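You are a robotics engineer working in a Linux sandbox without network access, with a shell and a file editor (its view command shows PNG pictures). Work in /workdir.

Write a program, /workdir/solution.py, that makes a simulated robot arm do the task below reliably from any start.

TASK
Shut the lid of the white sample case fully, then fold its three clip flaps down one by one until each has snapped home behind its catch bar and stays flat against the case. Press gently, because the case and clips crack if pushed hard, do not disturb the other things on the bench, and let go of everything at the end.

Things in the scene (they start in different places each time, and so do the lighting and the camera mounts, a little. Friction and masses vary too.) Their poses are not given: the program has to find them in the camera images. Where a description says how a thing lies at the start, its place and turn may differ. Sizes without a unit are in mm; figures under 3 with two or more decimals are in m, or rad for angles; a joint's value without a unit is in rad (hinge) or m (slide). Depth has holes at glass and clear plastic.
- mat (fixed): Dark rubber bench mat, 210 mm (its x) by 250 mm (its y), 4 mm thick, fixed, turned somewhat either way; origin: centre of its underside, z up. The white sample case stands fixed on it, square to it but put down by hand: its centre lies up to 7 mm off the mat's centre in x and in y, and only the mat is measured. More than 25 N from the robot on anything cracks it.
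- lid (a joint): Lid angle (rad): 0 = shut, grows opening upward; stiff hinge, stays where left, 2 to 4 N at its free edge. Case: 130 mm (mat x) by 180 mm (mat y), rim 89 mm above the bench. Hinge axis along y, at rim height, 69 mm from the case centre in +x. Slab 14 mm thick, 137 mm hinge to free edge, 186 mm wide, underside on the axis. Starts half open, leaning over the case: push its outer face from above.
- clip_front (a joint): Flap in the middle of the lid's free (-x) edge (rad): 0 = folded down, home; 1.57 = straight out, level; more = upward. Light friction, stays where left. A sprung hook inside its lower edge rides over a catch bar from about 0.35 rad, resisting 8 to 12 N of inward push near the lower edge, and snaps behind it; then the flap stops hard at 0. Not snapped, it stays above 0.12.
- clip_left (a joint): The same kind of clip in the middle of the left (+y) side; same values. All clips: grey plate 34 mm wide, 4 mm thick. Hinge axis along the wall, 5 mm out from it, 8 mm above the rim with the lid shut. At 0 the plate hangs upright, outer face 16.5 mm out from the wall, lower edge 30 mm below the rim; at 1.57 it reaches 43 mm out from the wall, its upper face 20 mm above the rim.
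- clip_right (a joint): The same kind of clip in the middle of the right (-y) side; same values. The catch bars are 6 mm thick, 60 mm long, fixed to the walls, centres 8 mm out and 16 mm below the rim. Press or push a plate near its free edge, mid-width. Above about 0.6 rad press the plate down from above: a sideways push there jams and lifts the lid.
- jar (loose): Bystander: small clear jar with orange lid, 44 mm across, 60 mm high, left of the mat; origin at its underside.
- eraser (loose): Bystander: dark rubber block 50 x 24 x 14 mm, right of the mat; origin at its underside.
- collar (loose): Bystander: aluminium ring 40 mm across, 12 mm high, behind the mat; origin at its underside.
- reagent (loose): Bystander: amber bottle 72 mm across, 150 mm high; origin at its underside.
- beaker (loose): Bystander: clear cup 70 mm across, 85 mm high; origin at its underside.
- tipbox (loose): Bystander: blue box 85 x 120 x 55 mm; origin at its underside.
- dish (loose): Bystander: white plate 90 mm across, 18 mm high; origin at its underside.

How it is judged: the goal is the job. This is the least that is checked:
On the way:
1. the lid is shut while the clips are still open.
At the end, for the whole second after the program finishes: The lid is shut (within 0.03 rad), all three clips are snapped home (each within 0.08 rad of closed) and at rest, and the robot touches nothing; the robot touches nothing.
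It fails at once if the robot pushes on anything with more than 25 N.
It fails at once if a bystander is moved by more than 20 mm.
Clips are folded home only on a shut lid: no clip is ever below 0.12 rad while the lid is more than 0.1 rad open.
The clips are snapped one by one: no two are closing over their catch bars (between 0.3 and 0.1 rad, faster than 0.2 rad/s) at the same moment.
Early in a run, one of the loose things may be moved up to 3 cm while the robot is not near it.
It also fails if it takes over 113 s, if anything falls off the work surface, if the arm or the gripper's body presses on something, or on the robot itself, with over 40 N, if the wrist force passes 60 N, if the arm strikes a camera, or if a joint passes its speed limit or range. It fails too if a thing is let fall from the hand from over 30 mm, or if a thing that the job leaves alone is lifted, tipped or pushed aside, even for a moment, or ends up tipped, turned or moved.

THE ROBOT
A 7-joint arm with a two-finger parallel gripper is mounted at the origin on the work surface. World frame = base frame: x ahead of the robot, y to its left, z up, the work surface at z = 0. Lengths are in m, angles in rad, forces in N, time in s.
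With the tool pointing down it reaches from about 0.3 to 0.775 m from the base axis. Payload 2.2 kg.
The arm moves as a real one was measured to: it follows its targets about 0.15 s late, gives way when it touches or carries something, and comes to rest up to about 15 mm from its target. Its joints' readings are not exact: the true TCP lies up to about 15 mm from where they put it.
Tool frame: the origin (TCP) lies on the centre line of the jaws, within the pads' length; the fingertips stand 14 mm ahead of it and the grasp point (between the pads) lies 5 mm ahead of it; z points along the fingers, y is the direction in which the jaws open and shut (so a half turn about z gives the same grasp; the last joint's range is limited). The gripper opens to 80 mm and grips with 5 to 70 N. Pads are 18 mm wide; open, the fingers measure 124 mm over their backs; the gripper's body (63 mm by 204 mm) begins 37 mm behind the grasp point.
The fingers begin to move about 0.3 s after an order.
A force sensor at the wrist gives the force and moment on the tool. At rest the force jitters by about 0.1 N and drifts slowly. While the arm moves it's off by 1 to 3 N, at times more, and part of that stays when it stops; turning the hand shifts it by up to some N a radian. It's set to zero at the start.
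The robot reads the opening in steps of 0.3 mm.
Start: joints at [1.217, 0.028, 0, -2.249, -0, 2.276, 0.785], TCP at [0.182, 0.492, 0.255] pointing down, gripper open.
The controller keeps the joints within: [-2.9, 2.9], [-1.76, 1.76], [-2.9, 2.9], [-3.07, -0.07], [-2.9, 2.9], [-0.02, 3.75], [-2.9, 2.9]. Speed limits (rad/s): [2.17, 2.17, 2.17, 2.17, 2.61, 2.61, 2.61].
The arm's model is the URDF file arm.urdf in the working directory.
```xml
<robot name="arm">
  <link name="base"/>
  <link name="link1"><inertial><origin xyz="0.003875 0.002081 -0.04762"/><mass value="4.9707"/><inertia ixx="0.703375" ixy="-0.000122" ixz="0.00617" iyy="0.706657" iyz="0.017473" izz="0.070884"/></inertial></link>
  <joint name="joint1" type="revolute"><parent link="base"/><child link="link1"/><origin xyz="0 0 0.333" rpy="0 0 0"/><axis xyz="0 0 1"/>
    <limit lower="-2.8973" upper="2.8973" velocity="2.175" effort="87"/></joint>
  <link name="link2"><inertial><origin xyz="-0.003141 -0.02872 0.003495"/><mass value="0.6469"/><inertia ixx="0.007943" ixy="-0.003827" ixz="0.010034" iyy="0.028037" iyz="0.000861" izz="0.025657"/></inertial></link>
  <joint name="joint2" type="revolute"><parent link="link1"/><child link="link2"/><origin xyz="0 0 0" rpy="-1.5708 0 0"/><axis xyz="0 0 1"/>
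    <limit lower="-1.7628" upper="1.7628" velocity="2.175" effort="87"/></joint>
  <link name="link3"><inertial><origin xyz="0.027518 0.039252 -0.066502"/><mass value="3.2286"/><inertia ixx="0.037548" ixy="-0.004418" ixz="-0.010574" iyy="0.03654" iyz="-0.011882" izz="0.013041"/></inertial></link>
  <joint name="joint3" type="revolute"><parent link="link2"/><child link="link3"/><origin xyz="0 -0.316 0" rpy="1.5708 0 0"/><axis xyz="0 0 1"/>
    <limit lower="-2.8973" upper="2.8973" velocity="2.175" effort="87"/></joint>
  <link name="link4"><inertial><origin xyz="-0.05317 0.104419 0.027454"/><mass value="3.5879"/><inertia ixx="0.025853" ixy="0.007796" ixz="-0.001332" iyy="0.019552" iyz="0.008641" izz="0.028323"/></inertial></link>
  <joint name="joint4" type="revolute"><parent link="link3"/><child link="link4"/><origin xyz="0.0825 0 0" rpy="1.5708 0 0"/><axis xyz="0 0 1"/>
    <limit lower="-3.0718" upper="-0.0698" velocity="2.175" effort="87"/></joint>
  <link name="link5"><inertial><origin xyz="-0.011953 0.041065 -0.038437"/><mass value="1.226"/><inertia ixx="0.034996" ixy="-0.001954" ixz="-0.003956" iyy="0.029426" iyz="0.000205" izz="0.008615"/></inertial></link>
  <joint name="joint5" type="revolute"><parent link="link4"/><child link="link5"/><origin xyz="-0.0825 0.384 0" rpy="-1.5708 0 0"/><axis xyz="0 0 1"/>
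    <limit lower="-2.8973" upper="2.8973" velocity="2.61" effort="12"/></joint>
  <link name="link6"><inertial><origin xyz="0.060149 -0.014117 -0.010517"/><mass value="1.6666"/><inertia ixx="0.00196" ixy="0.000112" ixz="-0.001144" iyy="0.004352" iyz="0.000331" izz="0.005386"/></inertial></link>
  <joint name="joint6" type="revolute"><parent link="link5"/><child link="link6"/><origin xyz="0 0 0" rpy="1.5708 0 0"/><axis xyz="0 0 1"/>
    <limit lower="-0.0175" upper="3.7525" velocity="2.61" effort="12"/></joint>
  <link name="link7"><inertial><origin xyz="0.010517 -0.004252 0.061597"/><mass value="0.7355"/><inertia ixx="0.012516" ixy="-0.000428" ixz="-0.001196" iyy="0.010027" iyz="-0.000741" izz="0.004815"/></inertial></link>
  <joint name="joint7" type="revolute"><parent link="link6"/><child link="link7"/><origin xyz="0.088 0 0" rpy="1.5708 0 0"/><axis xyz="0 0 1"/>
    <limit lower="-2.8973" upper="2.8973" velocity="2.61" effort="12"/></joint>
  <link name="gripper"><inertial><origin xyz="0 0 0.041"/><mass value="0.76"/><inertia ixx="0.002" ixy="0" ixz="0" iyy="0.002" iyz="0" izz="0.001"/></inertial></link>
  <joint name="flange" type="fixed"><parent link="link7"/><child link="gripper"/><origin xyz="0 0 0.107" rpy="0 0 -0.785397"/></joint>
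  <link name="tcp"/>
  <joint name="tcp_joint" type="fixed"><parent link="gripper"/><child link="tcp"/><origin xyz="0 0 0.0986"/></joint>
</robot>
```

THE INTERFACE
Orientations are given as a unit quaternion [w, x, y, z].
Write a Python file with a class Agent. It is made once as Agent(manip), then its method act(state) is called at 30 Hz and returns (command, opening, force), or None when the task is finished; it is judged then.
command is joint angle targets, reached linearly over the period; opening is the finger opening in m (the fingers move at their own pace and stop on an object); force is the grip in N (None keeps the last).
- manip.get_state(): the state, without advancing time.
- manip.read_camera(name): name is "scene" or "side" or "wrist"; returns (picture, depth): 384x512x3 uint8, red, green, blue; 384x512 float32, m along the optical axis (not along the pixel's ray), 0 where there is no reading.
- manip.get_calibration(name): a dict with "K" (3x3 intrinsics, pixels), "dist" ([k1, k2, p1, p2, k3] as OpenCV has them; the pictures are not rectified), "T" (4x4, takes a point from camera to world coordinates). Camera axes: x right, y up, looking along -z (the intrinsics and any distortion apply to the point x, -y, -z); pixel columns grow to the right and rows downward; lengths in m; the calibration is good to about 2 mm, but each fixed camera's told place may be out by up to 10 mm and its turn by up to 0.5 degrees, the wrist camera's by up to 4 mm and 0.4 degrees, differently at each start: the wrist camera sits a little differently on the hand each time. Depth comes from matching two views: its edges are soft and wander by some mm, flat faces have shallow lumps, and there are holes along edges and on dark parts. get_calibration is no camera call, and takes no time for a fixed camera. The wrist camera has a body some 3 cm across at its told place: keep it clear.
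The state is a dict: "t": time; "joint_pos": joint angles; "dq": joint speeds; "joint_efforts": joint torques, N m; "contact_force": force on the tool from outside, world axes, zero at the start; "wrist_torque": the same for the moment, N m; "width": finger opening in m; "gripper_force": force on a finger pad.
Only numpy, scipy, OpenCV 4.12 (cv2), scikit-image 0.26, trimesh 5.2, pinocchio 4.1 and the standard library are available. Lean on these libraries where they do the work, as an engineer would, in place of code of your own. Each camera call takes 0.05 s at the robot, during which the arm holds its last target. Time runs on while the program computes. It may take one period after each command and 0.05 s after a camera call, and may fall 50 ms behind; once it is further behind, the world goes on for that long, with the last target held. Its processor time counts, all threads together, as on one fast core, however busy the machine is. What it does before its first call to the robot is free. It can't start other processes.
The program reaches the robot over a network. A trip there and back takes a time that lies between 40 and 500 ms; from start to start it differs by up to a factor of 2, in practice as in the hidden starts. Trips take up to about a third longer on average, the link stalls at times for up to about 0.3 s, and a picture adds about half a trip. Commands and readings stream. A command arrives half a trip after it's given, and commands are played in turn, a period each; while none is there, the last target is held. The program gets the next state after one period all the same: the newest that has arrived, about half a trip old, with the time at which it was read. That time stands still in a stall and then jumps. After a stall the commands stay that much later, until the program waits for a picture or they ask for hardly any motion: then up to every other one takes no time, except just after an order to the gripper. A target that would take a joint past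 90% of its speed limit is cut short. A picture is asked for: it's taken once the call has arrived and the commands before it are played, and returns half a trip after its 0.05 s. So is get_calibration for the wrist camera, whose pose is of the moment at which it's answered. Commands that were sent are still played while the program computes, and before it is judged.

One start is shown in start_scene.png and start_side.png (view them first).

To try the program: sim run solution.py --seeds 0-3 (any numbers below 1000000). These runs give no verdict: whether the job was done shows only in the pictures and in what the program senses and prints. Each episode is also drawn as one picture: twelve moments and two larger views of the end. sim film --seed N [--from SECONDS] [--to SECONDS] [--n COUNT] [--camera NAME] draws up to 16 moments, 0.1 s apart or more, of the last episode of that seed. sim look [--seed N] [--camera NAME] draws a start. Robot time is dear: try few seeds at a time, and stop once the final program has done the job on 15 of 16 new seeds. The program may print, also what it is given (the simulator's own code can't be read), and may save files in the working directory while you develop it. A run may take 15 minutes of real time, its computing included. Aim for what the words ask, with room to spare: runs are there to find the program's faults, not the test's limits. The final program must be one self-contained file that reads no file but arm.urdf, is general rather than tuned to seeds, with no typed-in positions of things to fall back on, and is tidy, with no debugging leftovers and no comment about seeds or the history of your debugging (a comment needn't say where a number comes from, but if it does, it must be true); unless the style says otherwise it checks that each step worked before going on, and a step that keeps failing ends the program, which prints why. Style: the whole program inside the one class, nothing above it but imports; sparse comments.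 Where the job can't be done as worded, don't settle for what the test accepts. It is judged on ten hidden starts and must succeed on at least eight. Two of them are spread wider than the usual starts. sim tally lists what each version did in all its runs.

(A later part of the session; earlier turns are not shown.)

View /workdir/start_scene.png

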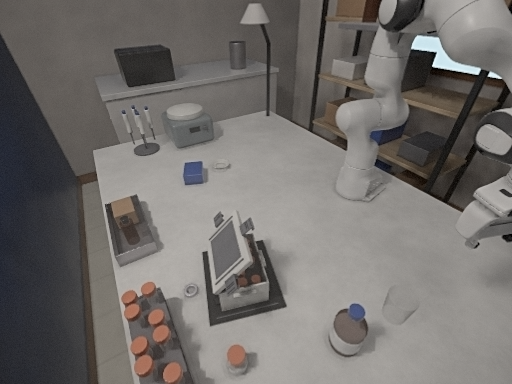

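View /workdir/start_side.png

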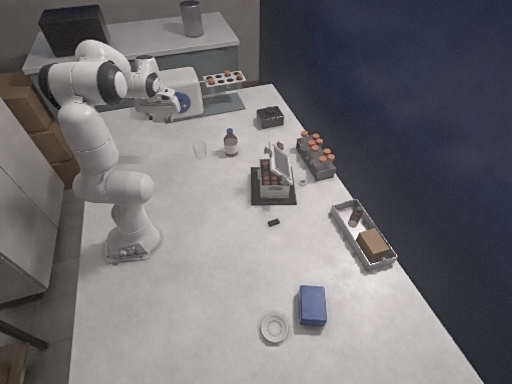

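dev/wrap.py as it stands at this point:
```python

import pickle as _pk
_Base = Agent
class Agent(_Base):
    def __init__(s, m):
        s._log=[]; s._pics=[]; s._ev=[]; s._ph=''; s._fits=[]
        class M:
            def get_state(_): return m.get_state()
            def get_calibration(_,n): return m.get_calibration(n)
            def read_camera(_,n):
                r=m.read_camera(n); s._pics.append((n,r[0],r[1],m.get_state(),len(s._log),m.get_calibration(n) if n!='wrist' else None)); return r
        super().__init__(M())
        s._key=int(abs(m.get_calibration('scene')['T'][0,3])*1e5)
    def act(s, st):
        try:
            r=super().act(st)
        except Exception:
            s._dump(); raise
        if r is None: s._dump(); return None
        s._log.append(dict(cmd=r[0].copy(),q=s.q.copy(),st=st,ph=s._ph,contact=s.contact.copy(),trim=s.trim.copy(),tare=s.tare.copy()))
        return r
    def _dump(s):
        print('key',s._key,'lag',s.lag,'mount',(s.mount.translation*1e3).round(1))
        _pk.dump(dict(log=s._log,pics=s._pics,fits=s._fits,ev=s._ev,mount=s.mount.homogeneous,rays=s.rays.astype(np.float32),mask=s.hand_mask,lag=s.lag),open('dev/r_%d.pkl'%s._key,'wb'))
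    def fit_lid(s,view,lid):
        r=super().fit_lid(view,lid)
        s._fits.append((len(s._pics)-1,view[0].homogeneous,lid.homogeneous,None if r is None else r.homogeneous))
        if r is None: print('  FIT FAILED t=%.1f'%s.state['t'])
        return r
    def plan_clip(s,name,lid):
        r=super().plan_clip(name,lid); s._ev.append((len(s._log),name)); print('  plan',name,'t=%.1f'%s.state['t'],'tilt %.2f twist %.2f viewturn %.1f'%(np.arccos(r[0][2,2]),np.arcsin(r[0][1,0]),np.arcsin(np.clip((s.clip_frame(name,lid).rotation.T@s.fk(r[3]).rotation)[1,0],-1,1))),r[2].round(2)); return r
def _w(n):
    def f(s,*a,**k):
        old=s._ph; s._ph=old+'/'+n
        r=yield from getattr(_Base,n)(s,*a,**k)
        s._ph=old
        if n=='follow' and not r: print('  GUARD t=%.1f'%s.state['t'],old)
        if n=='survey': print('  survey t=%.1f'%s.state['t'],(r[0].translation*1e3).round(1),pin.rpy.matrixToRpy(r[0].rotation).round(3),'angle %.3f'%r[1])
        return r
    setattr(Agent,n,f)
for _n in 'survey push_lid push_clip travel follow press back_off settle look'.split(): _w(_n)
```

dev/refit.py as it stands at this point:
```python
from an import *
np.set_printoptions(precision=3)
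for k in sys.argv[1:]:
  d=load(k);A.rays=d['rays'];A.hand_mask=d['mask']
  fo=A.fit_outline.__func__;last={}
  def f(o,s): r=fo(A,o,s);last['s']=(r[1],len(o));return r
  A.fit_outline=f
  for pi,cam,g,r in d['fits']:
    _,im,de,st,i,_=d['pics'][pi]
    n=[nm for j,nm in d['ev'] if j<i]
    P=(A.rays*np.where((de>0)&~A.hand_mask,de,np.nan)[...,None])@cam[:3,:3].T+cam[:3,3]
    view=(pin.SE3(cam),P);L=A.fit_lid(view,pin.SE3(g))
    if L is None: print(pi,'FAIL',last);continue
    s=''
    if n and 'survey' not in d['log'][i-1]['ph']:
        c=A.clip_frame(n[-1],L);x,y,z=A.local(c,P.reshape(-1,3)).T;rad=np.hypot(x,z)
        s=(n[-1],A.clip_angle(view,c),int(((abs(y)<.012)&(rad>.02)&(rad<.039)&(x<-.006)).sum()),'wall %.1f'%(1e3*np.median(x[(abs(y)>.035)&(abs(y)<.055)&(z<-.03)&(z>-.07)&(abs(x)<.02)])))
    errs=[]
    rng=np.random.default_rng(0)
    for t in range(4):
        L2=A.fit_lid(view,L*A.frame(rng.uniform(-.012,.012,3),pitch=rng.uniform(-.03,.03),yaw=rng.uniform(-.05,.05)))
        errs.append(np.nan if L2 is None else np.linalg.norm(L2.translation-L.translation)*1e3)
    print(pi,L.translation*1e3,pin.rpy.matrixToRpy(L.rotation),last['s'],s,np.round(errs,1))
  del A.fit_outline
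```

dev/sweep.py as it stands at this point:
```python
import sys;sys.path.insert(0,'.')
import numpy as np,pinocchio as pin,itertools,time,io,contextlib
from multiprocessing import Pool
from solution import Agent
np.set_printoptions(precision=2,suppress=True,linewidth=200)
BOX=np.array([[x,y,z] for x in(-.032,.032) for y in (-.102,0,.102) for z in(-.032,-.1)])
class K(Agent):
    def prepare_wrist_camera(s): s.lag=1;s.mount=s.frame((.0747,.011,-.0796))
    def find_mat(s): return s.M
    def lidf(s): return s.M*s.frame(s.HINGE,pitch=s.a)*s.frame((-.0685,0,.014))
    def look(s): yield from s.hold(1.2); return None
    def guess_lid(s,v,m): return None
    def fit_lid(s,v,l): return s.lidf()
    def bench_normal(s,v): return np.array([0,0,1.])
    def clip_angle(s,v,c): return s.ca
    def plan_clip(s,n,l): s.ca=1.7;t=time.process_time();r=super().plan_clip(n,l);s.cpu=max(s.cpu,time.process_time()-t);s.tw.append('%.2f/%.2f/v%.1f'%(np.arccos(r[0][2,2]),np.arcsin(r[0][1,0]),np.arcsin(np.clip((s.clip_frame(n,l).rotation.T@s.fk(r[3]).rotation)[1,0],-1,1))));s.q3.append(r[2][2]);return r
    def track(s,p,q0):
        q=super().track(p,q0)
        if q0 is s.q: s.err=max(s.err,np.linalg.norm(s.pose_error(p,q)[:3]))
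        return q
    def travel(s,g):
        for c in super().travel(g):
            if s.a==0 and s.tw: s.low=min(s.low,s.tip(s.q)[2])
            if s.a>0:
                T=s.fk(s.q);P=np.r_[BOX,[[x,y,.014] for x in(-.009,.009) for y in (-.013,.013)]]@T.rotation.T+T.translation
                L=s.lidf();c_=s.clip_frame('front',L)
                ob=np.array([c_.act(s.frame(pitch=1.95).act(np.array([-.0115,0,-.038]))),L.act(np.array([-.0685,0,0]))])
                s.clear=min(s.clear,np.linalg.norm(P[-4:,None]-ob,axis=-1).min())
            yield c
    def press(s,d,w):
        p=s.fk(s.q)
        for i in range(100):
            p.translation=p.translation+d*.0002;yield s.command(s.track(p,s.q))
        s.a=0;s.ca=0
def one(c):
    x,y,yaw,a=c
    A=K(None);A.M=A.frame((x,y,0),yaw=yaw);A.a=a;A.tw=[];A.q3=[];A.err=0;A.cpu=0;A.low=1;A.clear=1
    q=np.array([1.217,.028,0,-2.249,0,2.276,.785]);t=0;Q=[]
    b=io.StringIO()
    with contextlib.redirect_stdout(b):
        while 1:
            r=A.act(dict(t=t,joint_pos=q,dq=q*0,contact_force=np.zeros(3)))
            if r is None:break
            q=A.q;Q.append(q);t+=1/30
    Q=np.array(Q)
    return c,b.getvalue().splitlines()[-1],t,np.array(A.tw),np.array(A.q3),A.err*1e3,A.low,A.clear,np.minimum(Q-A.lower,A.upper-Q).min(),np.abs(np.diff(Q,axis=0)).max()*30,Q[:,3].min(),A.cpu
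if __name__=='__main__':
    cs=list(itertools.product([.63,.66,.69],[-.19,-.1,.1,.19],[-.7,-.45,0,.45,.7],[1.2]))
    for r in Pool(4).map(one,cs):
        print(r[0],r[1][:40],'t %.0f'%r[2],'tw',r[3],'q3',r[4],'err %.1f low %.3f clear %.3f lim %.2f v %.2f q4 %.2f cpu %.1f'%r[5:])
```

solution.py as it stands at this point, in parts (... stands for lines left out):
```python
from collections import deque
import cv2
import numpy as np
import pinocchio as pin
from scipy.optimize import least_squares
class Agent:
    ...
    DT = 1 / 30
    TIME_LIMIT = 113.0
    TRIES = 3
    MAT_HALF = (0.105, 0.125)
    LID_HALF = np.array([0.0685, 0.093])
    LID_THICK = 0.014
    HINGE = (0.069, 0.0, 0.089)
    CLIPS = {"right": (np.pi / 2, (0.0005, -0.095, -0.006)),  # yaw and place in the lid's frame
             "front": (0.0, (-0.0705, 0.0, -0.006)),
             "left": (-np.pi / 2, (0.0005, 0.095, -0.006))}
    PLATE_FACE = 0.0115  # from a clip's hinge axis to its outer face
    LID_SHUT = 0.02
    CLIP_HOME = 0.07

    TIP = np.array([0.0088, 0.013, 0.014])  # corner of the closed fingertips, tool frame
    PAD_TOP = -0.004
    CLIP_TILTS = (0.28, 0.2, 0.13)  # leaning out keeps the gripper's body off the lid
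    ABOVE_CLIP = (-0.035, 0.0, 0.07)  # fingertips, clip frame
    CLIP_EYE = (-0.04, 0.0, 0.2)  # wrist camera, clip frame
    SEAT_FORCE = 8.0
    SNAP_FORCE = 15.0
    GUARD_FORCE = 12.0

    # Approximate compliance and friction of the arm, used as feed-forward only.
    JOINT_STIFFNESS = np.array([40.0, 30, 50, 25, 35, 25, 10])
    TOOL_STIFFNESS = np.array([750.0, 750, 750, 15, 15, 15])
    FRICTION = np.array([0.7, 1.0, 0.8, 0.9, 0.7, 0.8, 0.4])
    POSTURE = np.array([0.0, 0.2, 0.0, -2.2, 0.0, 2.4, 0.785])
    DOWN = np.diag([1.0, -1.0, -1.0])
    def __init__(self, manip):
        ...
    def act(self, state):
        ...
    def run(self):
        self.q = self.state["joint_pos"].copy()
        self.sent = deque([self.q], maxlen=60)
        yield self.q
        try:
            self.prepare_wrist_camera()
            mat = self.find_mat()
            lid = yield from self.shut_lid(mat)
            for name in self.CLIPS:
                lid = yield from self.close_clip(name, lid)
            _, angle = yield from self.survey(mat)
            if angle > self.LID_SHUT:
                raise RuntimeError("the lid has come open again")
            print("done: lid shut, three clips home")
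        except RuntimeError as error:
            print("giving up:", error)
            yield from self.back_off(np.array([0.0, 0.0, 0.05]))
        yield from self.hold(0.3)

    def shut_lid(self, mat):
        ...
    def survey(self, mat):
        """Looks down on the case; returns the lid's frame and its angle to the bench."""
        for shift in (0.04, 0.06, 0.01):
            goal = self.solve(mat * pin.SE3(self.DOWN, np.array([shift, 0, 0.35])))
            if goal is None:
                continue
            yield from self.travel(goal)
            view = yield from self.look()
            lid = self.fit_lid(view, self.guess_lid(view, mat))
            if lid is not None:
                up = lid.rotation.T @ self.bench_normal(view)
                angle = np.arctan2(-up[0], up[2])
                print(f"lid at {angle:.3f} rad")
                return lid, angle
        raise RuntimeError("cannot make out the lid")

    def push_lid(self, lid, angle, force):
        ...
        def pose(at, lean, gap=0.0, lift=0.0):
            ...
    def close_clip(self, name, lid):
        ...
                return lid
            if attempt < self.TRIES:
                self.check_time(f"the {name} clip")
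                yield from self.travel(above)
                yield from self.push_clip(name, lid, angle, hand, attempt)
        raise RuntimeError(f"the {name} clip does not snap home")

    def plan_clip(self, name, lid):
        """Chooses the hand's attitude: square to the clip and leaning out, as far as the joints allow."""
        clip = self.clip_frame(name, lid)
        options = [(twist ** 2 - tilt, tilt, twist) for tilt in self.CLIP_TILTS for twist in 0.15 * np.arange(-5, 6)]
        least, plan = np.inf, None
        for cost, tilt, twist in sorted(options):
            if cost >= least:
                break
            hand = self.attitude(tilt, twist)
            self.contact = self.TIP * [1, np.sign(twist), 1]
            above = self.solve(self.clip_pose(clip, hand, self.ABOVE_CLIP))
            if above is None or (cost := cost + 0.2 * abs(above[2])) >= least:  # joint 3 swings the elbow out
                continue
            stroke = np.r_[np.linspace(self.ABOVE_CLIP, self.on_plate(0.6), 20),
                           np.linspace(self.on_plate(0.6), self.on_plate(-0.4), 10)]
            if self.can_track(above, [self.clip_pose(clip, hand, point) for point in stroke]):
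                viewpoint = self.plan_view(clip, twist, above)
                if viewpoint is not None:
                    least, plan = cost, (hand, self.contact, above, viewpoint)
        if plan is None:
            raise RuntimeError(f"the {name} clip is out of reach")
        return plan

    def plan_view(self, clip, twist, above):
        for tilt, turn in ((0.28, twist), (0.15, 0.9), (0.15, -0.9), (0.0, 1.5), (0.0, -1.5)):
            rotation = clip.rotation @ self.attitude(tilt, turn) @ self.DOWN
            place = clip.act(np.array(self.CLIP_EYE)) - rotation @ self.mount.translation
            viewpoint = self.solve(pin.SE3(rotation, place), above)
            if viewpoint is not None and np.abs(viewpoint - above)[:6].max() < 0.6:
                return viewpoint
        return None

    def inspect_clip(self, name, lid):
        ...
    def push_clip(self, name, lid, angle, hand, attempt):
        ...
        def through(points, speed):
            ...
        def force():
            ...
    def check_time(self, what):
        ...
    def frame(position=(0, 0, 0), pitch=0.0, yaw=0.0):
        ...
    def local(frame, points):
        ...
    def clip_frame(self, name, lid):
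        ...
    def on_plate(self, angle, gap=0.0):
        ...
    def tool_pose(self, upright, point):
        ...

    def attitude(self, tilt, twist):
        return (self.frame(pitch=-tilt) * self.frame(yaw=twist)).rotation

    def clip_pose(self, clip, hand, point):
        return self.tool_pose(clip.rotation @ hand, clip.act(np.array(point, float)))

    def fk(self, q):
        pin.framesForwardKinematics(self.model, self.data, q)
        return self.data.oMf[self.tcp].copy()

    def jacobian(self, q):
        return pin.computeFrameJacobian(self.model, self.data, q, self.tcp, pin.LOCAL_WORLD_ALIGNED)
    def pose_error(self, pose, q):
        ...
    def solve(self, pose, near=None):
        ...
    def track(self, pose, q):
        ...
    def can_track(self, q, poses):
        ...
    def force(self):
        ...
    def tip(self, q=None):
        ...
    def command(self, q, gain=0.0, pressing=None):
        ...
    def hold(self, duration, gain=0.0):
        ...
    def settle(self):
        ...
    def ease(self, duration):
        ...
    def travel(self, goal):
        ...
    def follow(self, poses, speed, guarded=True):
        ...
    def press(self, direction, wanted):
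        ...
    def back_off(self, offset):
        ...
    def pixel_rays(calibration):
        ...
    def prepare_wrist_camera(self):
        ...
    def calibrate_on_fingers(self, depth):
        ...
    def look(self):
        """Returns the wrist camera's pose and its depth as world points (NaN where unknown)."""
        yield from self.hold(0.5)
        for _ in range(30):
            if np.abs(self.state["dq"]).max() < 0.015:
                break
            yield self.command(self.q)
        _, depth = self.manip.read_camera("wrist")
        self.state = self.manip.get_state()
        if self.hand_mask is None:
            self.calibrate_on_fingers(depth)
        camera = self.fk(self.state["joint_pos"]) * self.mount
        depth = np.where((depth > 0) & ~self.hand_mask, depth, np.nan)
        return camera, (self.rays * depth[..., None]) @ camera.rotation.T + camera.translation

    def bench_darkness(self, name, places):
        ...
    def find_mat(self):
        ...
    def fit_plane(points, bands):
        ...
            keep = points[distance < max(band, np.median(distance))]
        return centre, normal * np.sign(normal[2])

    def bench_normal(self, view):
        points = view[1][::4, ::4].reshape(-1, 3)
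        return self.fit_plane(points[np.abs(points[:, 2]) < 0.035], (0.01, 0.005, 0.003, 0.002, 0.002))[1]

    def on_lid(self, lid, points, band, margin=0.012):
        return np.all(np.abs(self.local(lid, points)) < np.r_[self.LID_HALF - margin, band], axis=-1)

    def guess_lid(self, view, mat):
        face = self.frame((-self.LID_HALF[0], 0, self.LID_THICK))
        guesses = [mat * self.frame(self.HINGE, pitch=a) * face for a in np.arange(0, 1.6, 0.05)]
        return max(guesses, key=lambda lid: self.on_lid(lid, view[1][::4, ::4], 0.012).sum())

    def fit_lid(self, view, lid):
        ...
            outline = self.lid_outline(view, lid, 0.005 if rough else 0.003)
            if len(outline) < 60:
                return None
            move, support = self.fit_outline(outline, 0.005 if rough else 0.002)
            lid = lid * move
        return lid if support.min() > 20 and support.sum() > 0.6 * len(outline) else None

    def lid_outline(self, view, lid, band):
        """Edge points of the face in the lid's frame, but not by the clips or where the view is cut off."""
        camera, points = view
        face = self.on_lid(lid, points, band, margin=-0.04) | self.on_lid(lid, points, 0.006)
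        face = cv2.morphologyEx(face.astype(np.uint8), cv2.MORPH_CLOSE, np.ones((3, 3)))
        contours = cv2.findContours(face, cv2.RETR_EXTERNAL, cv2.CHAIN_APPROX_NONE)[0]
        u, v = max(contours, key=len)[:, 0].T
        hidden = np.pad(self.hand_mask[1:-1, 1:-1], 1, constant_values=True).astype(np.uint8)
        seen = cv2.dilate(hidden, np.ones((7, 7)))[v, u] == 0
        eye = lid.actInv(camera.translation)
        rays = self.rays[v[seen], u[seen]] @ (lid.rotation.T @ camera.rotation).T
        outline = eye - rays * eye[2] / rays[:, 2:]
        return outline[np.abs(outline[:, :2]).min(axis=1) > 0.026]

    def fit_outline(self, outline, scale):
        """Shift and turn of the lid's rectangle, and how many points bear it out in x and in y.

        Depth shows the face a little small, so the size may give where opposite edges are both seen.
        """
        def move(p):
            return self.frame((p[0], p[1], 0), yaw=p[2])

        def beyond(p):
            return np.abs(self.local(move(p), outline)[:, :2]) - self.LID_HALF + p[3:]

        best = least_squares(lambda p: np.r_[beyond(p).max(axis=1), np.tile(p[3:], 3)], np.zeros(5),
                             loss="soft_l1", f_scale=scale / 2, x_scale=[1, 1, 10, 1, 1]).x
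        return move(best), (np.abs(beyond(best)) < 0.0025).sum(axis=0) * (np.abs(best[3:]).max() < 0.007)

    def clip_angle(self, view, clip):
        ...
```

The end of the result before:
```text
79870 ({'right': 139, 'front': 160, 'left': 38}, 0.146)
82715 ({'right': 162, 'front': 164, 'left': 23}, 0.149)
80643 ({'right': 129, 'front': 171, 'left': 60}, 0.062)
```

```bash
cd /workdir; python - <<'E'
s=open('solution.py').read()
a=s.index('    def plan_clip(');b=s.index('    def plan_view(')
s=s[:a]+'''    def plan_clip(self, name, lid):
        """Chooses the hand's attitude: square to the clip and leaning out, as far as joints and room allow."""
        clip = self.clip_frame(name, lid)
        stroke = np.r_[np.linspace(self.ABOVE_CLIP, self.on_plate(0.6), 20),
                       np.linspace(self.on_plate(0.6), self.on_plate(-0.3), 10)]
        options = [(np.sin(twist) ** 2 - tilt + 0.3 * (np.cos(twist) < 0), tilt, twist)
                   for tilt in self.CLIP_TILTS for twist in self.CLIP_TWISTS]
        least, plan = np.inf, None
        for cost, tilt, twist in sorted(options):
            if cost >= least:
                break
            hand = self.attitude(tilt, twist)
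            self.contact = self.TIP * np.sign(np.round([np.cos(twist), np.sin(twist), 1], 3))
            poses = [self.clip_pose(clip, hand, point) for point in stroke]
            room = min(map(self.clearance, poses[::5]))
            above = self.solve(poses[0]) if room > 0.005 else None
            if above is None:
                continue
            cost += 0.2 * abs(above[2]) + 20 * max(0.0, 0.02 - room)  # joint 3 swings the elbow out
            if cost < least and self.can_track(above, poses):
                viewpoint = self.plan_view(clip, twist, above)
                if viewpoint is not None:
                    least, plan = cost, (hand, self.contact, above, viewpoint)
        if plan is None:
            raise RuntimeError(f"no safe way to reach the {name} clip")
        return plan

'''+s[b:]
s=s.replace('''    ABOVE_CLIP =''','''    CLIP_TWISTS = np.r_[0.15 * np.arange(-4, 5), np.pi]  # 0: wrist camera over the case
    ABOVE_CLIP =''')
s=s.replace('''                print(f"lid at {angle:.3f} rad")
''','''                self.clutter = self.find_clutter(view, mat)
                print(f"lid at {angle:.3f} rad")
''')
s=s.replace('''    def fk(self, q):''','''    def clearance(self, pose):
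        """Room between the things near the case and the gripper's body or camera, stray points aside."""
        points = self.local(pose, self.clutter)
        body = np.linalg.norm(np.maximum(np.abs(points - self.BODY_CENTRE) - self.BODY_HALF, 0), axis=1)
        camera = np.linalg.norm(points - self.mount.translation, axis=1) - 0.025
        return np.sort(np.minimum(body, camera))[3] if len(points) > 3 else np.inf

    def fk(self, q):''')
s=s.replace('''    PAD_TOP = -0.004
''','''    PAD_TOP = -0.004
    BODY_CENTRE = np.array([0.0, 0.0, -0.072])
    BODY_HALF = np.array([0.0315, 0.102, 0.04])
''')
s=s.replace('''    def on_lid(self''','''    def find_clutter(self, view, mat):
        points = view[1][::3, ::3].reshape(-1, 3)
        x, y, z = self.local(mat, points).T
        return points[(z > 0.04) & (z < 0.2) & ((np.abs(x) > 0.145) | (np.abs(y) > 0.17))]

    def on_lid(self''')
a=s.index('    def lid_outline(');b=s.index('    def fit_outline(')
s=s[:a]+'''    def lid_outline(self, view, lid, band):
        """Edge points of the face in the lid's frame, but not by the clips or where the view is cut off."""
        face = self.on_lid(lid, view, band, margin=-0.04) | self.on_lid(lid, view, 0.006)
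        face = cv2.morphologyEx(face.astype(np.uint8), cv2.MORPH_CLOSE, np.ones((3, 3)))
        contours = cv2.findContours(face, cv2.RETR_EXTERNAL, cv2.CHAIN_APPROX_NONE)[0]
        u, v = max(contours, key=len)[:, 0].T
        hidden = np.pad(self.hand_mask[1:-1, 1:-1], 1, constant_values=True).astype(np.uint8)
        seen = cv2.dilate(hidden, np.ones((7, 7)))[v, u] == 0
        outline = self.local(lid, view[v[seen], u[seen]])
        return outline[(np.abs(outline[:, :2]).min(axis=1) > 0.026) & (np.abs(outline[:, 2]) < 0.006)]

'''+s[b:]
s=s.replace("view[1]","view").replace("return camera, (self.rays","return (self.rays").replace('''"""Returns the wrist camera's pose and its depth as world points (NaN where unknown)."""''','''"""Returns a view: the wrist camera's depth image as world points, NaN where unknown."""''')
open('solution.py','w').write(s)
s=open('dev/wrap.py').read()
s=s.replace("view[0].homogeneous","(s.fk(s.state['joint_pos'])*s.mount).homogeneous")
s=s.replace("np.arcsin(r[0][1,0])","np.arctan2(r[0][1,0],r[0][1,1])").replace("r[2].round(2)); return","r[2].round(2),'room %.3f'%min(s.clearance(s.clip_pose(s.clip_frame(name,lid),r[0],s.on_plate(a))) for a in (0,.6)) if not setattr(s,'contact',r[1]) else 0); return")
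open('dev/wrap.py','w').write(s)
s=open('dev/refit.py').read()
s=s.replace("view=(pin.SE3(cam),P)","view=P")
open('dev/refit.py','w').write(s)
s=open('dev/sweep.py').read()
s=s.replace("    def guess_lid","    def find_clutter(s,v,m): return np.zeros((0,3))\n    def guess_lid").replace("np.arcsin(r[0][1,0])","np.arctan2(r[0][1,0],r[0][1,1])").replace("[.63,.66,.69],[-.19,-.1,.1,.19],[-.7,-.45,0,.45,.7]","[.48,.56,.62,.66],[-.19,0,.19],[-.7,-.45,0,.45,.7]")
open('dev/sweep.py','w').write(s)
E
python dev/refit.py 82715 80643 2>&1 | grep -vi warn;OMP_NUM_THREADS=1 python dev/sweep.py | sed 's/lid shut, three clips home//;s/0.28\/-*0.00\/v-*0.0/-/g' | cut -c1-165
```

```text
2 [ 653.397   18.628  149.248] [-0.007  0.607 -0.545] (array([ 253,  156]), 394)  [ 0.  0.  0.  0.]
3 [ 636.94    27.622  110.329] [-0.007 -0.023 -0.543] (array([ 217,  132]), 338)  [ 0.  0.  0.  0.]
4 [ 632.562   32.702  107.453] [-0.011 -0.026 -0.534] (array([ 203,  121]), 316) ('right', np.float64(1.3688443723289732), 1035, 'wall 4.6') [ 0.  0.  0.  0.]
5 [ 632.911   35.309  108.375] [-0.007 -0.026 -0.536] (array([ 312,  185]), 479) ('right', np.float64(1.3817341808691983), 2123, 'wall -1.4') [ 0.  0.  0.  0.]
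6 [ 632.515   32.483  107.426] [-0.011 -0.025 -0.535] (array([ 203,  119]), 314) ('right', np.float64(0.01596422357082483), 71, 'wall 4.6') [ 0.  0.  0.  0.]
7 [ 636.179   39.729  112.654] [ 0.006 -0.018 -0.533] (array([ 204,  137]), 330) ('front', np.float64(1.516263267935226), 1245, 'wall 4.7') [ 0.  0.  0.  0.]
8 [ 635.478   39.408  111.73 ] [ 0.005 -0.019 -0.533] (array([ 279,  184]), 448) ('front', np.float64(1.522742745619324), 1899, 'wall -5.8') [ 0.  0.  0.  0.]
9 [ 636.38    40.095  112.742] [ 0.006 -0.019 -0.533] (array([ 196,  135]), 321) ('front', np.float64(0.013076049879558183), 79, 'wall 4.8') [ 0.  0.  0.  0.]
10 [ 635.051   34.262  113.276] [-0.001 -0.026 -0.533] (array([ 167,  120]), 275) ('left', np.float64(1.5229725695077254), 1157, 'wall 4.9') [ 0.  0.  0.  0.]
11 [ 634.598   34.236  112.31 ] [-0.001 -0.025 -0.536] (array([ 279,  167]), 430) ('left', np.float64(1.5296328020159744), 2064, 'wall -2.8') [ 0.  0.  0.  0.]
12 [ 635.172   34.115  113.311] [-0.002 -0.026 -0.533] (array([ 168,  119]), 275) ('left', np.float64(-0.0012886442784000307), 86, 'wall 4.7') [ 0.  0.  0.  0.]
13 [ 636.968   28.184  110.364] [-0.008 -0.023 -0.544] (array([ 214,  134]), 342)  [ 0.  0.  0.  0.]
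2 [637.65  -88.197 165.516] [-0.046  1.043 -0.043] (array([ 255,  126]), 391)  [ 0.  0.  0.  0.]
3 [592.616 -89.559 110.48 ] [-0.023 -0.016 -0.002] (array([ 205,  132]), 335)  [ 0.  0.  0.  0.]
4 [586.443 -87.687 104.852] [-0.026 -0.01   0.   ] (array([ 200,  119]), 310) ('right', np.float64(1.3159659874410576), 972, 'wall 4.7') [ 0.  0.  0.  0.]
5 [586.6   -85.128 106.079] [-0.024 -0.013  0.004] (array([ 307,  183]), 474) ('right', np.float64(1.3267222455988357), 2009, 'wall -0.7') [ 0.  0.  0.  0.]
6 [586.692 -87.785 104.838] [-0.026 -0.01  -0.   ] (array([ 207,  119]), 313) ('right', np.float64(0.0218614713419249), 80, 'wall 4.9') [ 0.  0.  0.  0.]
7 [591.439 -80.083 112.401] [-0.013 -0.018  0.007] (array([ 203,  140]), 332) ('front', np.float64(1.721810807248104), 1344, 'wall 4.9') [ 0.  0.  0.  0.]
8 [591.709 -80.344 111.501] [-0.013 -0.019  0.006] (array([ 264,  195]), 446) ('front', np.float64(1.7186342145695508), 1360, 'wall -8.0') [ 0.  0.  0.  0.]
9 [591.414 -80.177 112.474] [-0.013 -0.019  0.007] (array([ 196,  134]), 322) ('front', np.float64(0.016994239258882993), 93, 'wall 4.9') [ 0.  0.  0.  0.]
10 [594.055 -81.914 112.221] [-0.009 -0.022  0.008] (array([ 211,  124]), 325) ('left', np.float64(1.4329866226632433), 1093, 'wall 5.0') [ 0.  0.  0.  0.]
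11 [592.897 -82.203 111.431] [-0.008 -0.021  0.008] (array([ 291,  174]), 449) ('left', np.float64(1.4425730274538822), 2031, 'wall -3.0') [ 0.  0.  0.  0.]
12 [594.074 -82.008 112.202] [-0.008 -0.022  0.005] (array([ 203,  121]), 315) ('left', np.float64(0.019825162990354972), 94, 'wall 5.1') [ 0.  0.  0.  0.]
13 [593.157 -89.313 110.453] [-0.022 -0.016 -0.001] (array([ 204,  134]), 338)  [ 0.  0.  0.  0.]
(0.48, -0.19, -0.7, 1.2) done:  t 80 tw ['-' '0.20/0.00/v0.0' '0.28/0.30/v0.3'] q3 [ 0.01  0.03 -0.29] err 0.1 low 0.167 clear 0.042 lim 0.14 v 1.20 q4 -2.92 cpu 0.0
(0.48, -0.19, -0.45, 1.2) done:  t 82 tw ['-' '0.20/0.00/v0.9' '0.28/0.15/v0.2'] q3 [ 0.02  0.01 -0.32] err 0.0 low 0.167 clear 0.042 lim 0.14 v 1.20 q4 -2.91 cpu 0.
(0.48, -0.19, 0, 1.2) done:  t 81 tw ['-' '0.20/0.00/v-0.0' '-'] q3 [ 0.03 -0.03 -0.01] err 0.1 low 0.167 clear 0.042 lim 0.09 v 1.20 q4 -2.92 cpu 0.0
(0.48, -0.19, 0.45, 1.2) done:  t 80 tw ['-' '-' '-'] q3 [ 0.02 -0.02  0.03] err 0.0 low 0.167 clear 0.042 lim 0.24 v 1.21 q4 -2.73 cpu 0.0
(0.48, -0.19, 0.7, 1.2) done:  t 80 tw ['-' '-' '0.20/0.00/v0.0'] q3 [0.01 0.   0.04] err 0.1 low 0.167 clear 0.041 lim 0.17 v 1.21 q4 -2.90 cpu 0.0
(0.48, 0, -0.7, 1.2) done:  t 79 tw ['-' '-' '0.28/0.15/v0.2'] q3 [-0.04  0.05 -1.11] err 0.1 low 0.167 clear 0.042 lim 0.15 v 1.21 q4 -2.84 cpu 0.1
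(0.48, 0, -0.45, 1.2) done:  t 82 tw ['-' '0.13/0.00/v-0.9' '0.28/0.15/v0.2'] q3 [-0.01  0.02 -0.91] err 0.0 low 0.167 clear 0.042 lim 0.15 v 1.23 q4 -2.85 cpu 0.1
(0.48, 0, 0, 1.2) done:  t 81 tw ['-' '0.13/0.00/v-0.9' '0.28/0.30/v0.3'] q3 [ 0.02  0.   -0.02] err 0.0 low 0.167 clear 0.042 lim 0.15 v 1.21 q4 -2.92 cpu 0.1
(0.48, 0, 0.45, 1.2) done:  t 82 tw ['-' '0.13/0.00/v0.9' '0.28/0.15/v0.2'] q3 [ 0.02 -0.02  0.  ] err 0.0 low 0.167 clear 0.042 lim 0.19 v 1.23 q4 -2.85 cpu 0.1
(0.48, 0, 0.7, 1.2) done:  t 79 tw ['-' '-' '-'] q3 [ 0.02 -0.05  0.04] err 0.1 low 0.167 clear 0.042 lim 0.09 v 1.20 q4 -2.90 cpu 0.0
(0.48, 0.19, -0.7, 1.2) done:  t 80 tw ['0.20/0.00/v-0.0' '-' '0.28/3.14/v0.0'] q3 [-0.04 -0.   -0.01] err 0.1 low 0.167 clear 0.041 lim 0.15 v 1.21 q4 -2.92 cpu 0.1
(0.48, 0.19, -0.45, 1.2) done:  t 78 tw ['-' '-' '0.28/0.15/v0.2'] q3 [-0.03  0.02 -1.22] err 0.0 low 0.167 clear 0.042 lim 0.15 v 1.21 q4 -2.80 cpu 0.1
(0.48, 0.19, 0, 1.2) done:  t 78 tw ['-' '0.20/0.00/v0.0' '0.28/0.30/v0.3'] q3 [ 0.01  0.03 -0.38] err 0.1 low 0.167 clear 0.042 lim 0.15 v 1.20 q4 -2.91 cpu 0.0
(0.48, 0.19, 0.45, 1.2) done:  t 81 tw ['-' '0.20/0.00/v0.9' '0.28/0.15/v0.2'] q3 [ 0.03 -0.01 -0.03] err 0.0 low 0.167 clear 0.042 lim 0.10 v 1.22 q4 -2.88 cpu 0.0
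(0.48, 0.19, 0.7, 1.2) done:  t 81 tw ['-' '0.20/0.00/v0.9' '-'] q3 [ 0.03 -0.03 -0.01] err 0.1 low 0.167 clear 0.042 lim 0.08 v 1.23 q4 -2.81 cpu 0.0
(0.56, -0.19, -0.7, 1.2) done:  t 80 tw ['-' '-' '0.28/0.30/v0.3'] q3 [ 0.03 -0.   -0.16] err 0.0 low 0.167 clear 0.042 lim 0.13 v 1.19 q4 -2.69 cpu 0.0
(0.56, -0.19, -0.45, 1.2) done:  t 80 tw ['-' '-' '0.28/0.15/v0.2'] q3 [ 0.04  0.   -0.13] err 0.0 low 0.167 clear 0.042 lim 0.12 v 1.18 q4 -2.77 cpu 0.0
(0.56, -0.19, 0, 1.2) done:  t 80 tw ['-' '-' '-'] q3 [ 0.04  0.   -0.04] err 0.0 low 0.167 clear 0.042 lim 0.19 v 1.18 q4 -2.74 cpu 0.0
(0.56, -0.19, 0.45, 1.2) done:  t 81 tw ['-' '-' '-'] q3 [ 0.03  0.02 -0.02] err 0.0 low 0.167 clear 0.042 lim 0.46 v 1.21 q4 -2.52 cpu 0.0
(0.56, -0.19, 0.7, 1.2) done:  t 82 tw ['0.28/0.00/v0.9' '-' '-'] q3 [0.02 0.03 0.  ] err 0.0 low 0.167 clear 0.041 lim 0.15 v 1.20 q4 -2.65 cpu 0.0
(0.56, 0, -0.7, 1.2) done:  t 79 tw ['-' '-' '0.28/0.15/v0.2'] q3 [ 0.01 -0.   -1.04] err 0.0 low 0.167 clear 0.042 lim 0.15 v 1.21 q4 -2.60 cpu 0.1
(0.56, 0, -0.45, 1.2) done:  t 79 tw ['-' '-' '0.28/0.30/v0.3'] q3 [ 0.02  0.01 -0.37] err 0.1 low 0.167 clear 0.042 lim 0.15 v 1.20 q4 -2.75 cpu 0.0
(0.56, 0, 0, 1.2) done:  t 80 tw ['-' '-' '0.28/0.15/v0.2'] q3 [ 0.03  0.   -0.04] err 0.0 low 0.167 clear 0.042 lim 0.12 v 1.16 q4 -2.88 cpu 0.0
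(0.56, 0, 0.45, 1.2) done:  t 80 tw ['-' '-' '-'] q3 [ 0.03 -0.01 -0.02] err 0.1 low 0.167 clear 0.042 lim 0.20 v 1.20 q4 -2.79 cpu 0.0
(0.56, 0, 0.7, 1.2) done:  t 80 tw ['-' '-' '-'] q3 [ 0.03  0.   -0.01] err 0.0 low 0.167 clear 0.042 lim 0.33 v 1.20 q4 -2.66 cpu 0.0
(0.56, 0.19, -0.7, 1.2) done:  t 80 tw ['-' '-' '0.28/3.14/v0.0'] q3 [-0.   -0.03 -0.02] err 0.0 low 0.167 clear 0.041 lim 0.37 v 1.20 q4 -2.70 cpu 0.1
(0.56, 0.19, -0.45, 1.2) done:  t 79 tw ['-' '-' '0.28/0.30/v0.3'] q3 [ 0.02 -0.02 -0.86] err 0.0 low 0.167 clear 0.042 lim 0.15 v 1.21 q4 -2.54 cpu 0.1
(0.56, 0.19, 0, 1.2) done:  t 78 tw ['-' '-' '0.28/0.30/v0.3'] q3 [ 0.04 -0.   -0.08] err 0.0 low 0.167 clear 0.042 lim 0.13 v 1.19 q4 -2.71 cpu 0.0
(0.56, 0.19, 0.45, 1.2) done:  t 79 tw ['-' '-' '-'] q3 [ 0.04 -0.   -0.13] err 0.0 low 0.167 clear 0.042 lim 0.11 v 1.16 q4 -2.79 cpu 0.0
(0.56, 0.19, 0.7, 1.2) done:  t 79 tw ['-' '-' '-'] q3 [ 0.03  0.   -0.03] err 0.0 low 0.167 clear 0.042 lim 0.21 v 1.19 q4 -2.72 cpu 0.0
(0.62, -0.19, -0.7, 1.2) done:  t 79 tw ['-' '-' '0.28/0.30/v0.3'] q3 [ 0.05 -0.03 -0.08] err 0.0 low 0.167 clear 0.042 lim 0.13 v 1.19 q4 -2.50 cpu 0.1
(0.62, -0.19, -0.45, 1.2) done:  t 80 tw ['-' '-' '0.28/0.15/v0.2'] q3 [ 0.05 -0.02 -0.04] err 0.0 low 0.167 clear 0.042 lim 0.13 v 1.17 q4 -2.59 cpu 0.0
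(0.62, -0.19, 0, 1.2) done:  t 80 tw ['-' '-' '-'] q3 [ 0.04  0.03 -0.05] err 0.0 low 0.167 clear 0.042 lim 0.26 v 1.18 q4 -2.57 cpu 0.0
(0.62, -0.19, 0.45, 1.2) done:  t 80 tw ['0.28/0.00/v-0.9' '-' '-'] q3 [ 0.03  0.04 -0.04] err 0.0 low 0.167 clear 0.042 lim 0.59 v 1.19 q4 -2.36 cpu 0.0
(0.62, -0.19, 0.7, 1.2) done:  t 80 tw ['0.13/0.00/v-0.9' '-' '-'] q3 [ 0.01  0.05 -0.03] err 0.0 low 0.167 clear 0.041 lim 0.61 v 1.19 q4 -2.46 cpu 0.1
(0.62, 0, -0.7, 1.2) done:  t 80 tw ['-' '-' '0.28/0.30/v0.3'] q3 [ 0.03 -0.03 -0.73] err 0.0 low 0.167 clear 0.042 lim 0.15 v 1.20 q4 -2.42 cpu 0.1
(0.62, 0, -0.45, 1.2) done:  t 79 tw ['-' '-' '0.28/0.30/v0.3'] q3 [ 0.04 -0.02 -0.23] err 0.0 low 0.167 clear 0.042 lim 0.14 v 1.20 q4 -2.56 cpu 0.0
(0.62, 0, 0, 1.2) done:  t 79 tw ['-' '-' '0.28/0.15/v0.2'] q3 [ 0.04 -0.   -0.04] err 0.0 low 0.167 clear 0.042 lim 0.18 v 1.16 q4 -2.70 cpu 0.0
(0.62, 0, 0.45, 1.2) done:  t 80 tw ['-' '-' '-'] q3 [ 0.04  0.02 -0.04] err 0.0 low 0.167 clear 0.042 lim 0.31 v 1.19 q4 -2.61 cpu 0.0
(0.62, 0, 0.7, 1.2) done:  t 80 tw ['-' '-' '-'] q3 [ 0.03  0.03 -0.03] err 0.0 low 0.167 clear 0.042 lim 0.49 v 1.20 q4 -2.48 cpu 0.0
(0.62, 0.19, -0.7, 1.2) done:  t 80 tw ['-' '-' '0.13/3.14/v0.0'] q3 [ 0.03 -0.05 -0.01] err 0.0 low 0.167 clear 0.041 lim 0.50 v 1.19 q4 -2.51 cpu 0.2
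(0.62, 0.19, -0.45, 1.2) done:  t 82 tw ['-' '-' '0.28/3.14/v0.9'] q3 [ 0.04 -0.04 -0.03] err 0.0 low 0.167 clear 0.042 lim 0.57 v 1.20 q4 -2.35 cpu 0.2
(0.62, 0.19, 0, 1.2) done:  t 78 tw ['-' '-' '0.28/0.15/v0.2'] q3 [ 0.05 -0.03 -0.29] err 0.0 low 0.167 clear 0.042 lim 0.14 v 1.18 q4 -2.54 cpu 0.0
(0.62, 0.19, 0.45, 1.2) done:  t 79 tw ['-' '-' '-'] q3 [ 0.04  0.02 -0.05] err 0.0 low 0.167 clear 0.042 lim 0.16 v 1.17 q4 -2.60 cpu 0.0
(0.62, 0.19, 0.7, 1.2) done:  t 78 tw ['-' '-' '-'] q3 [ 0.04  0.03 -0.05] err 0.0 low 0.167 clear 0.042 lim 0.33 v 1.19 q4 -2.54 cpu 0.0
(0.66, -0.19, -0.7, 1.2) done:  t 79 tw ['-' '-' '0.28/0.30/v0.9'] q3 [ 0.05 -0.04 -0.04] err 0.0 low 0.167 clear 0.041 lim 0.15 v 1.18 q4 -2.36 cpu 0.1
(0.66, -0.19, -0.45, 1.2) done:  t 79 tw ['-' '-' '0.28/0.15/v0.2'] q3 [ 0.05 -0.02 -0.05] err 0.0 low 0.167 clear 0.042 lim 0.15 v 1.17 q4 -2.46 cpu 0.0
(0.66, -0.19, 0, 1.2) done:  t 80 tw ['-' '-' '-'] q3 [ 0.04  0.03 -0.05] err 0.0 low 0.167 clear 0.041 lim 0.30 v 1.17 q4 -2.45 cpu 0.0
(0.66, -0.19, 0.45, 1.2) done:  t 81 tw ['0.13/0.15/v-0.9' '-' '-'] q3 [ 0.02  0.05 -0.05] err 0.0 low 0.167 clear 0.042 lim 0.53 v 1.19 q4 -2.25 cpu 0.1
(0.66, -0.19, 0.7, 1.2) giving up: no safe way to reach the righ t 22 tw [] q3 [] err 0.0 low 1.000 clear 0.041 lim 0.82 v 0.72 q4 -2.25 cpu 0.0
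(0.66, 0, -0.7, 1.2) done:  t 79 tw ['-' '-' '0.20/0.45/v0.9'] q3 [ 0.04 -0.05 -0.2 ] err 0.0 low 0.167 clear 0.042 lim 0.14 v 1.19 q4 -2.29 cpu 0.1
(0.66, 0, -0.45, 1.2) done:  t 79 tw ['-' '-' '0.28/0.30/v0.3'] q3 [ 0.05 -0.04 -0.14] err 0.0 low 0.167 clear 0.042 lim 0.13 v 1.19 q4 -2.44 cpu 0.1
(0.66, 0, 0, 1.2) done:  t 79 tw ['-' '-' '-'] q3 [ 0.05 -0.   -0.15] err 0.0 low 0.167 clear 0.042 lim 0.12 v 1.15 q4 -2.57 cpu 0.0
(0.66, 0, 0.45, 1.2) done:  t 79 tw ['-' '-' '-'] q3 [ 0.04  0.04 -0.05] err 0.0 low 0.167 clear 0.042 lim 0.38 v 1.18 q4 -2.48 cpu 0.0
(0.66, 0, 0.7, 1.2) done:  t 80 tw ['0.28/0.15/v-0.9' '-' '-'] q3 [ 0.03  0.05 -0.04] err 0.0 low 0.167 clear 0.042 lim 0.57 v 1.19 q4 -2.35 cpu 0.0
(0.66, 0.19, -0.7, 1.2) giving up: no safe way to reach the left t 59 tw ['-' '-'] q3 [ 0.05 -0.05] err 0.0 low 0.167 clear 0.041 lim 0.58 v 1.19 q4 -2.38 cpu 0.0
(0.66, 0.19, -0.45, 1.2) giving up: no safe way to reach the left t 59 tw ['-' '-'] q3 [ 0.05 -0.05] err 0.0 low 0.167 clear 0.042 lim 0.80 v 1.19 q4 -2.25 cpu 0.0
(0.66, 0.19, 0, 1.2) done:  t 78 tw ['-' '-' '0.28/0.15/v0.2'] q3 [ 0.05 -0.03 -0.17] err 0.0 low 0.167 clear 0.041 lim 0.13 v 1.18 q4 -2.42 cpu 0.0
(0.66, 0.19, 0.45, 1.2) done:  t 79 tw ['-' '-' '-'] q3 [ 0.05  0.02 -0.05] err 0.0 low 0.167 clear 0.042 lim 0.22 v 1.16 q4 -2.47 cpu 0.0
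(0.66, 0.19, 0.7, 1.2) done:  t 78 tw ['0.28/0.00/v-0.9' '-' '-'] q3 [ 0.04  0.04 -0.05] err 0.0 low 0.167 clear 0.041 lim 0.40 v 1.18 q4 -2.41 cpu 0.0
```

```bash
cd /workdir; cat > dev/force.py <<'E'

_W = Agent
class Agent(_W):
    def plan_clip(s,name,lid):
        s._n=name; c=CFG.get(name,{})
        s.CLIP_TILTS=c.get('tilts',_Base.CLIP_TILTS); s.CLIP_TWISTS=c.get('twists',_Base.CLIP_TWISTS)
        return super().plan_clip(name,lid)
    def plan_view(s,clip,twist,above):
        v=CFG.get(s._n,{}).get('view')
        if v is None: return super().plan_view(clip,twist,above)
        rotation = clip.rotation @ s.attitude(*v) @ s.DOWN
        return s.solve(pin.SE3(rotation, clip.act(np.array(s.CLIP_EYE)) - rotation @ s.mount.translation), above)
    def press(s,d,w):
        c=CFG.get(getattr(s,'_n','lid'),{}); weak=c.pop('weak',None)
        if weak is None: return (yield from super().press(d,w))
        print('  WEAK PRESS')
        if weak==0: return
        for cmd in _Base.press(s,d,lambda:weak+2):
            if -s.force()@d>weak: return
            yield cmd
E
(cat solution.py dev/wrap.py dev/force.py; echo "CFG=dict(right=dict(tilts=(.13,),view=(.15,-.9)),front=dict(view=(.15,.9),weak=3.))") > dev/fa.py
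(cat solution.py dev/wrap.py dev/force.py; echo "CFG=dict(lid=dict(weak=0),right=dict(twists=(-.6,)),front=dict(view=(0,1.5)),left=dict(twists=(np.pi,)))") > dev/fb.py
sim run dev/fa.py --seeds 118; sim run dev/fb.py --seeds 123
```

```text
seed 118: ran (89.18 s, 1.54 s of it while the program computed)
  peaks (forces smoothed over 0.04 s; joint_speed as a share of its limit): {'wrist_N': 15.9, 'joint_speed': 0.45}
  printed:
    lid at 1.062 rad
      survey t=4.5 [546.    8.5 164. ] [-0.025  1.043 -0.204] angle 1.062
    lid at 0.004 rad
      survey t=18.6 [502.   15.7 108.5] [-0.014 -0.015 -0.182] angle 0.004
      plan right t=18.6 tilt 0.13 twist 0.00 viewturn -0.9 [-0.28  0.06  0.   -2.42  0.19  2.47 -1.02] room 0.278
    right clip at 1.550 rad
    right clip at 0.037 rad
      plan front t=36.4 tilt 0.13 twist 0.00 viewturn 0.9 [ 0.09 -0.24  0.02 -2.84 -0.14  2.73  1.2 ] room 0.144
    front clip at 1.364 rad
      WEAK PRESS
    front clip at 0.335 rad
      FIT FAILED t=55.8
    front clip at -0.020 rad
      plan left t=66.3 tilt 0.28 twist 0.30 viewturn 0.3 [ 0.61  0.31 -0.26 -2.07 -0.22  2.22  2.75] room 0.056
    left clip at 1.635 rad
    left clip at 0.039 rad
    lid at 0.004 rad
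      survey t=87.3 [502.1  15.6 108.6] [-0.014 -0.014 -0.184] angle 0.004
    done: lid shut, three clips home
    key 79365 lag 11 mount [ 73.9  11.9 -80.4]
seed 118 drawn, picture: /workdir/pics/film_10_118.png
1 run
seed 123: ran (84.22 s, 1.43 s of it while the program computed)
  peaks (forces smoothed over 0.04 s; joint_speed as a share of its limit): {'wrist_N': 11.42, 'joint_speed': 0.43}
  printed:
    lid at 0.993 rad
      survey t=5.9 [ 517.7 -221.8  162.7] [-0.03   0.97  -0.486] angle 0.993
      WEAK PRESS
    lid at 0.088 rad
      survey t=16.5 [ 482.9 -205.2  115.1] [-0.016  0.065 -0.463] angle 0.088
    lid at 0.003 rad
      survey t=26.5 [ 481.7 -204.5  109.3] [-0.016 -0.019 -0.461] angle 0.003
      plan right t=26.5 tilt 0.28 twist -0.60 viewturn -0.6 [-0.76  0.21  0.02 -2.2   0.35  2.32 -0.72] room 0.071
    right clip at 1.518 rad
    right clip at 0.033 rad
      plan front t=43.9 tilt 0.13 twist 0.00 viewturn 1.5 [-0.38 -0.21  0.01 -2.81 -0.08  2.75  0.94] room 0.179
    front clip at 1.684 rad
    front clip at 0.034 rad
      plan left t=62.9 tilt 0.28 twist 3.14 viewturn 0.0 [-0.03  0.25 -0.03 -2.14 -0.35  2.26 -0.14] room 0.057
    left clip at 1.407 rad
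    left clip at -0.045 rad
    lid at 0.003 rad
      survey t=82.3 [ 481.7 -204.5  109.3] [-0.016 -0.02  -0.463] angle 0.003
    done: lid shut, three clips home
    key 80438 lag 11 mount [ 74.9  11.2 -77. ]
seed 123 drawn, picture: /workdir/pics/film_11_123.png
1 run
```

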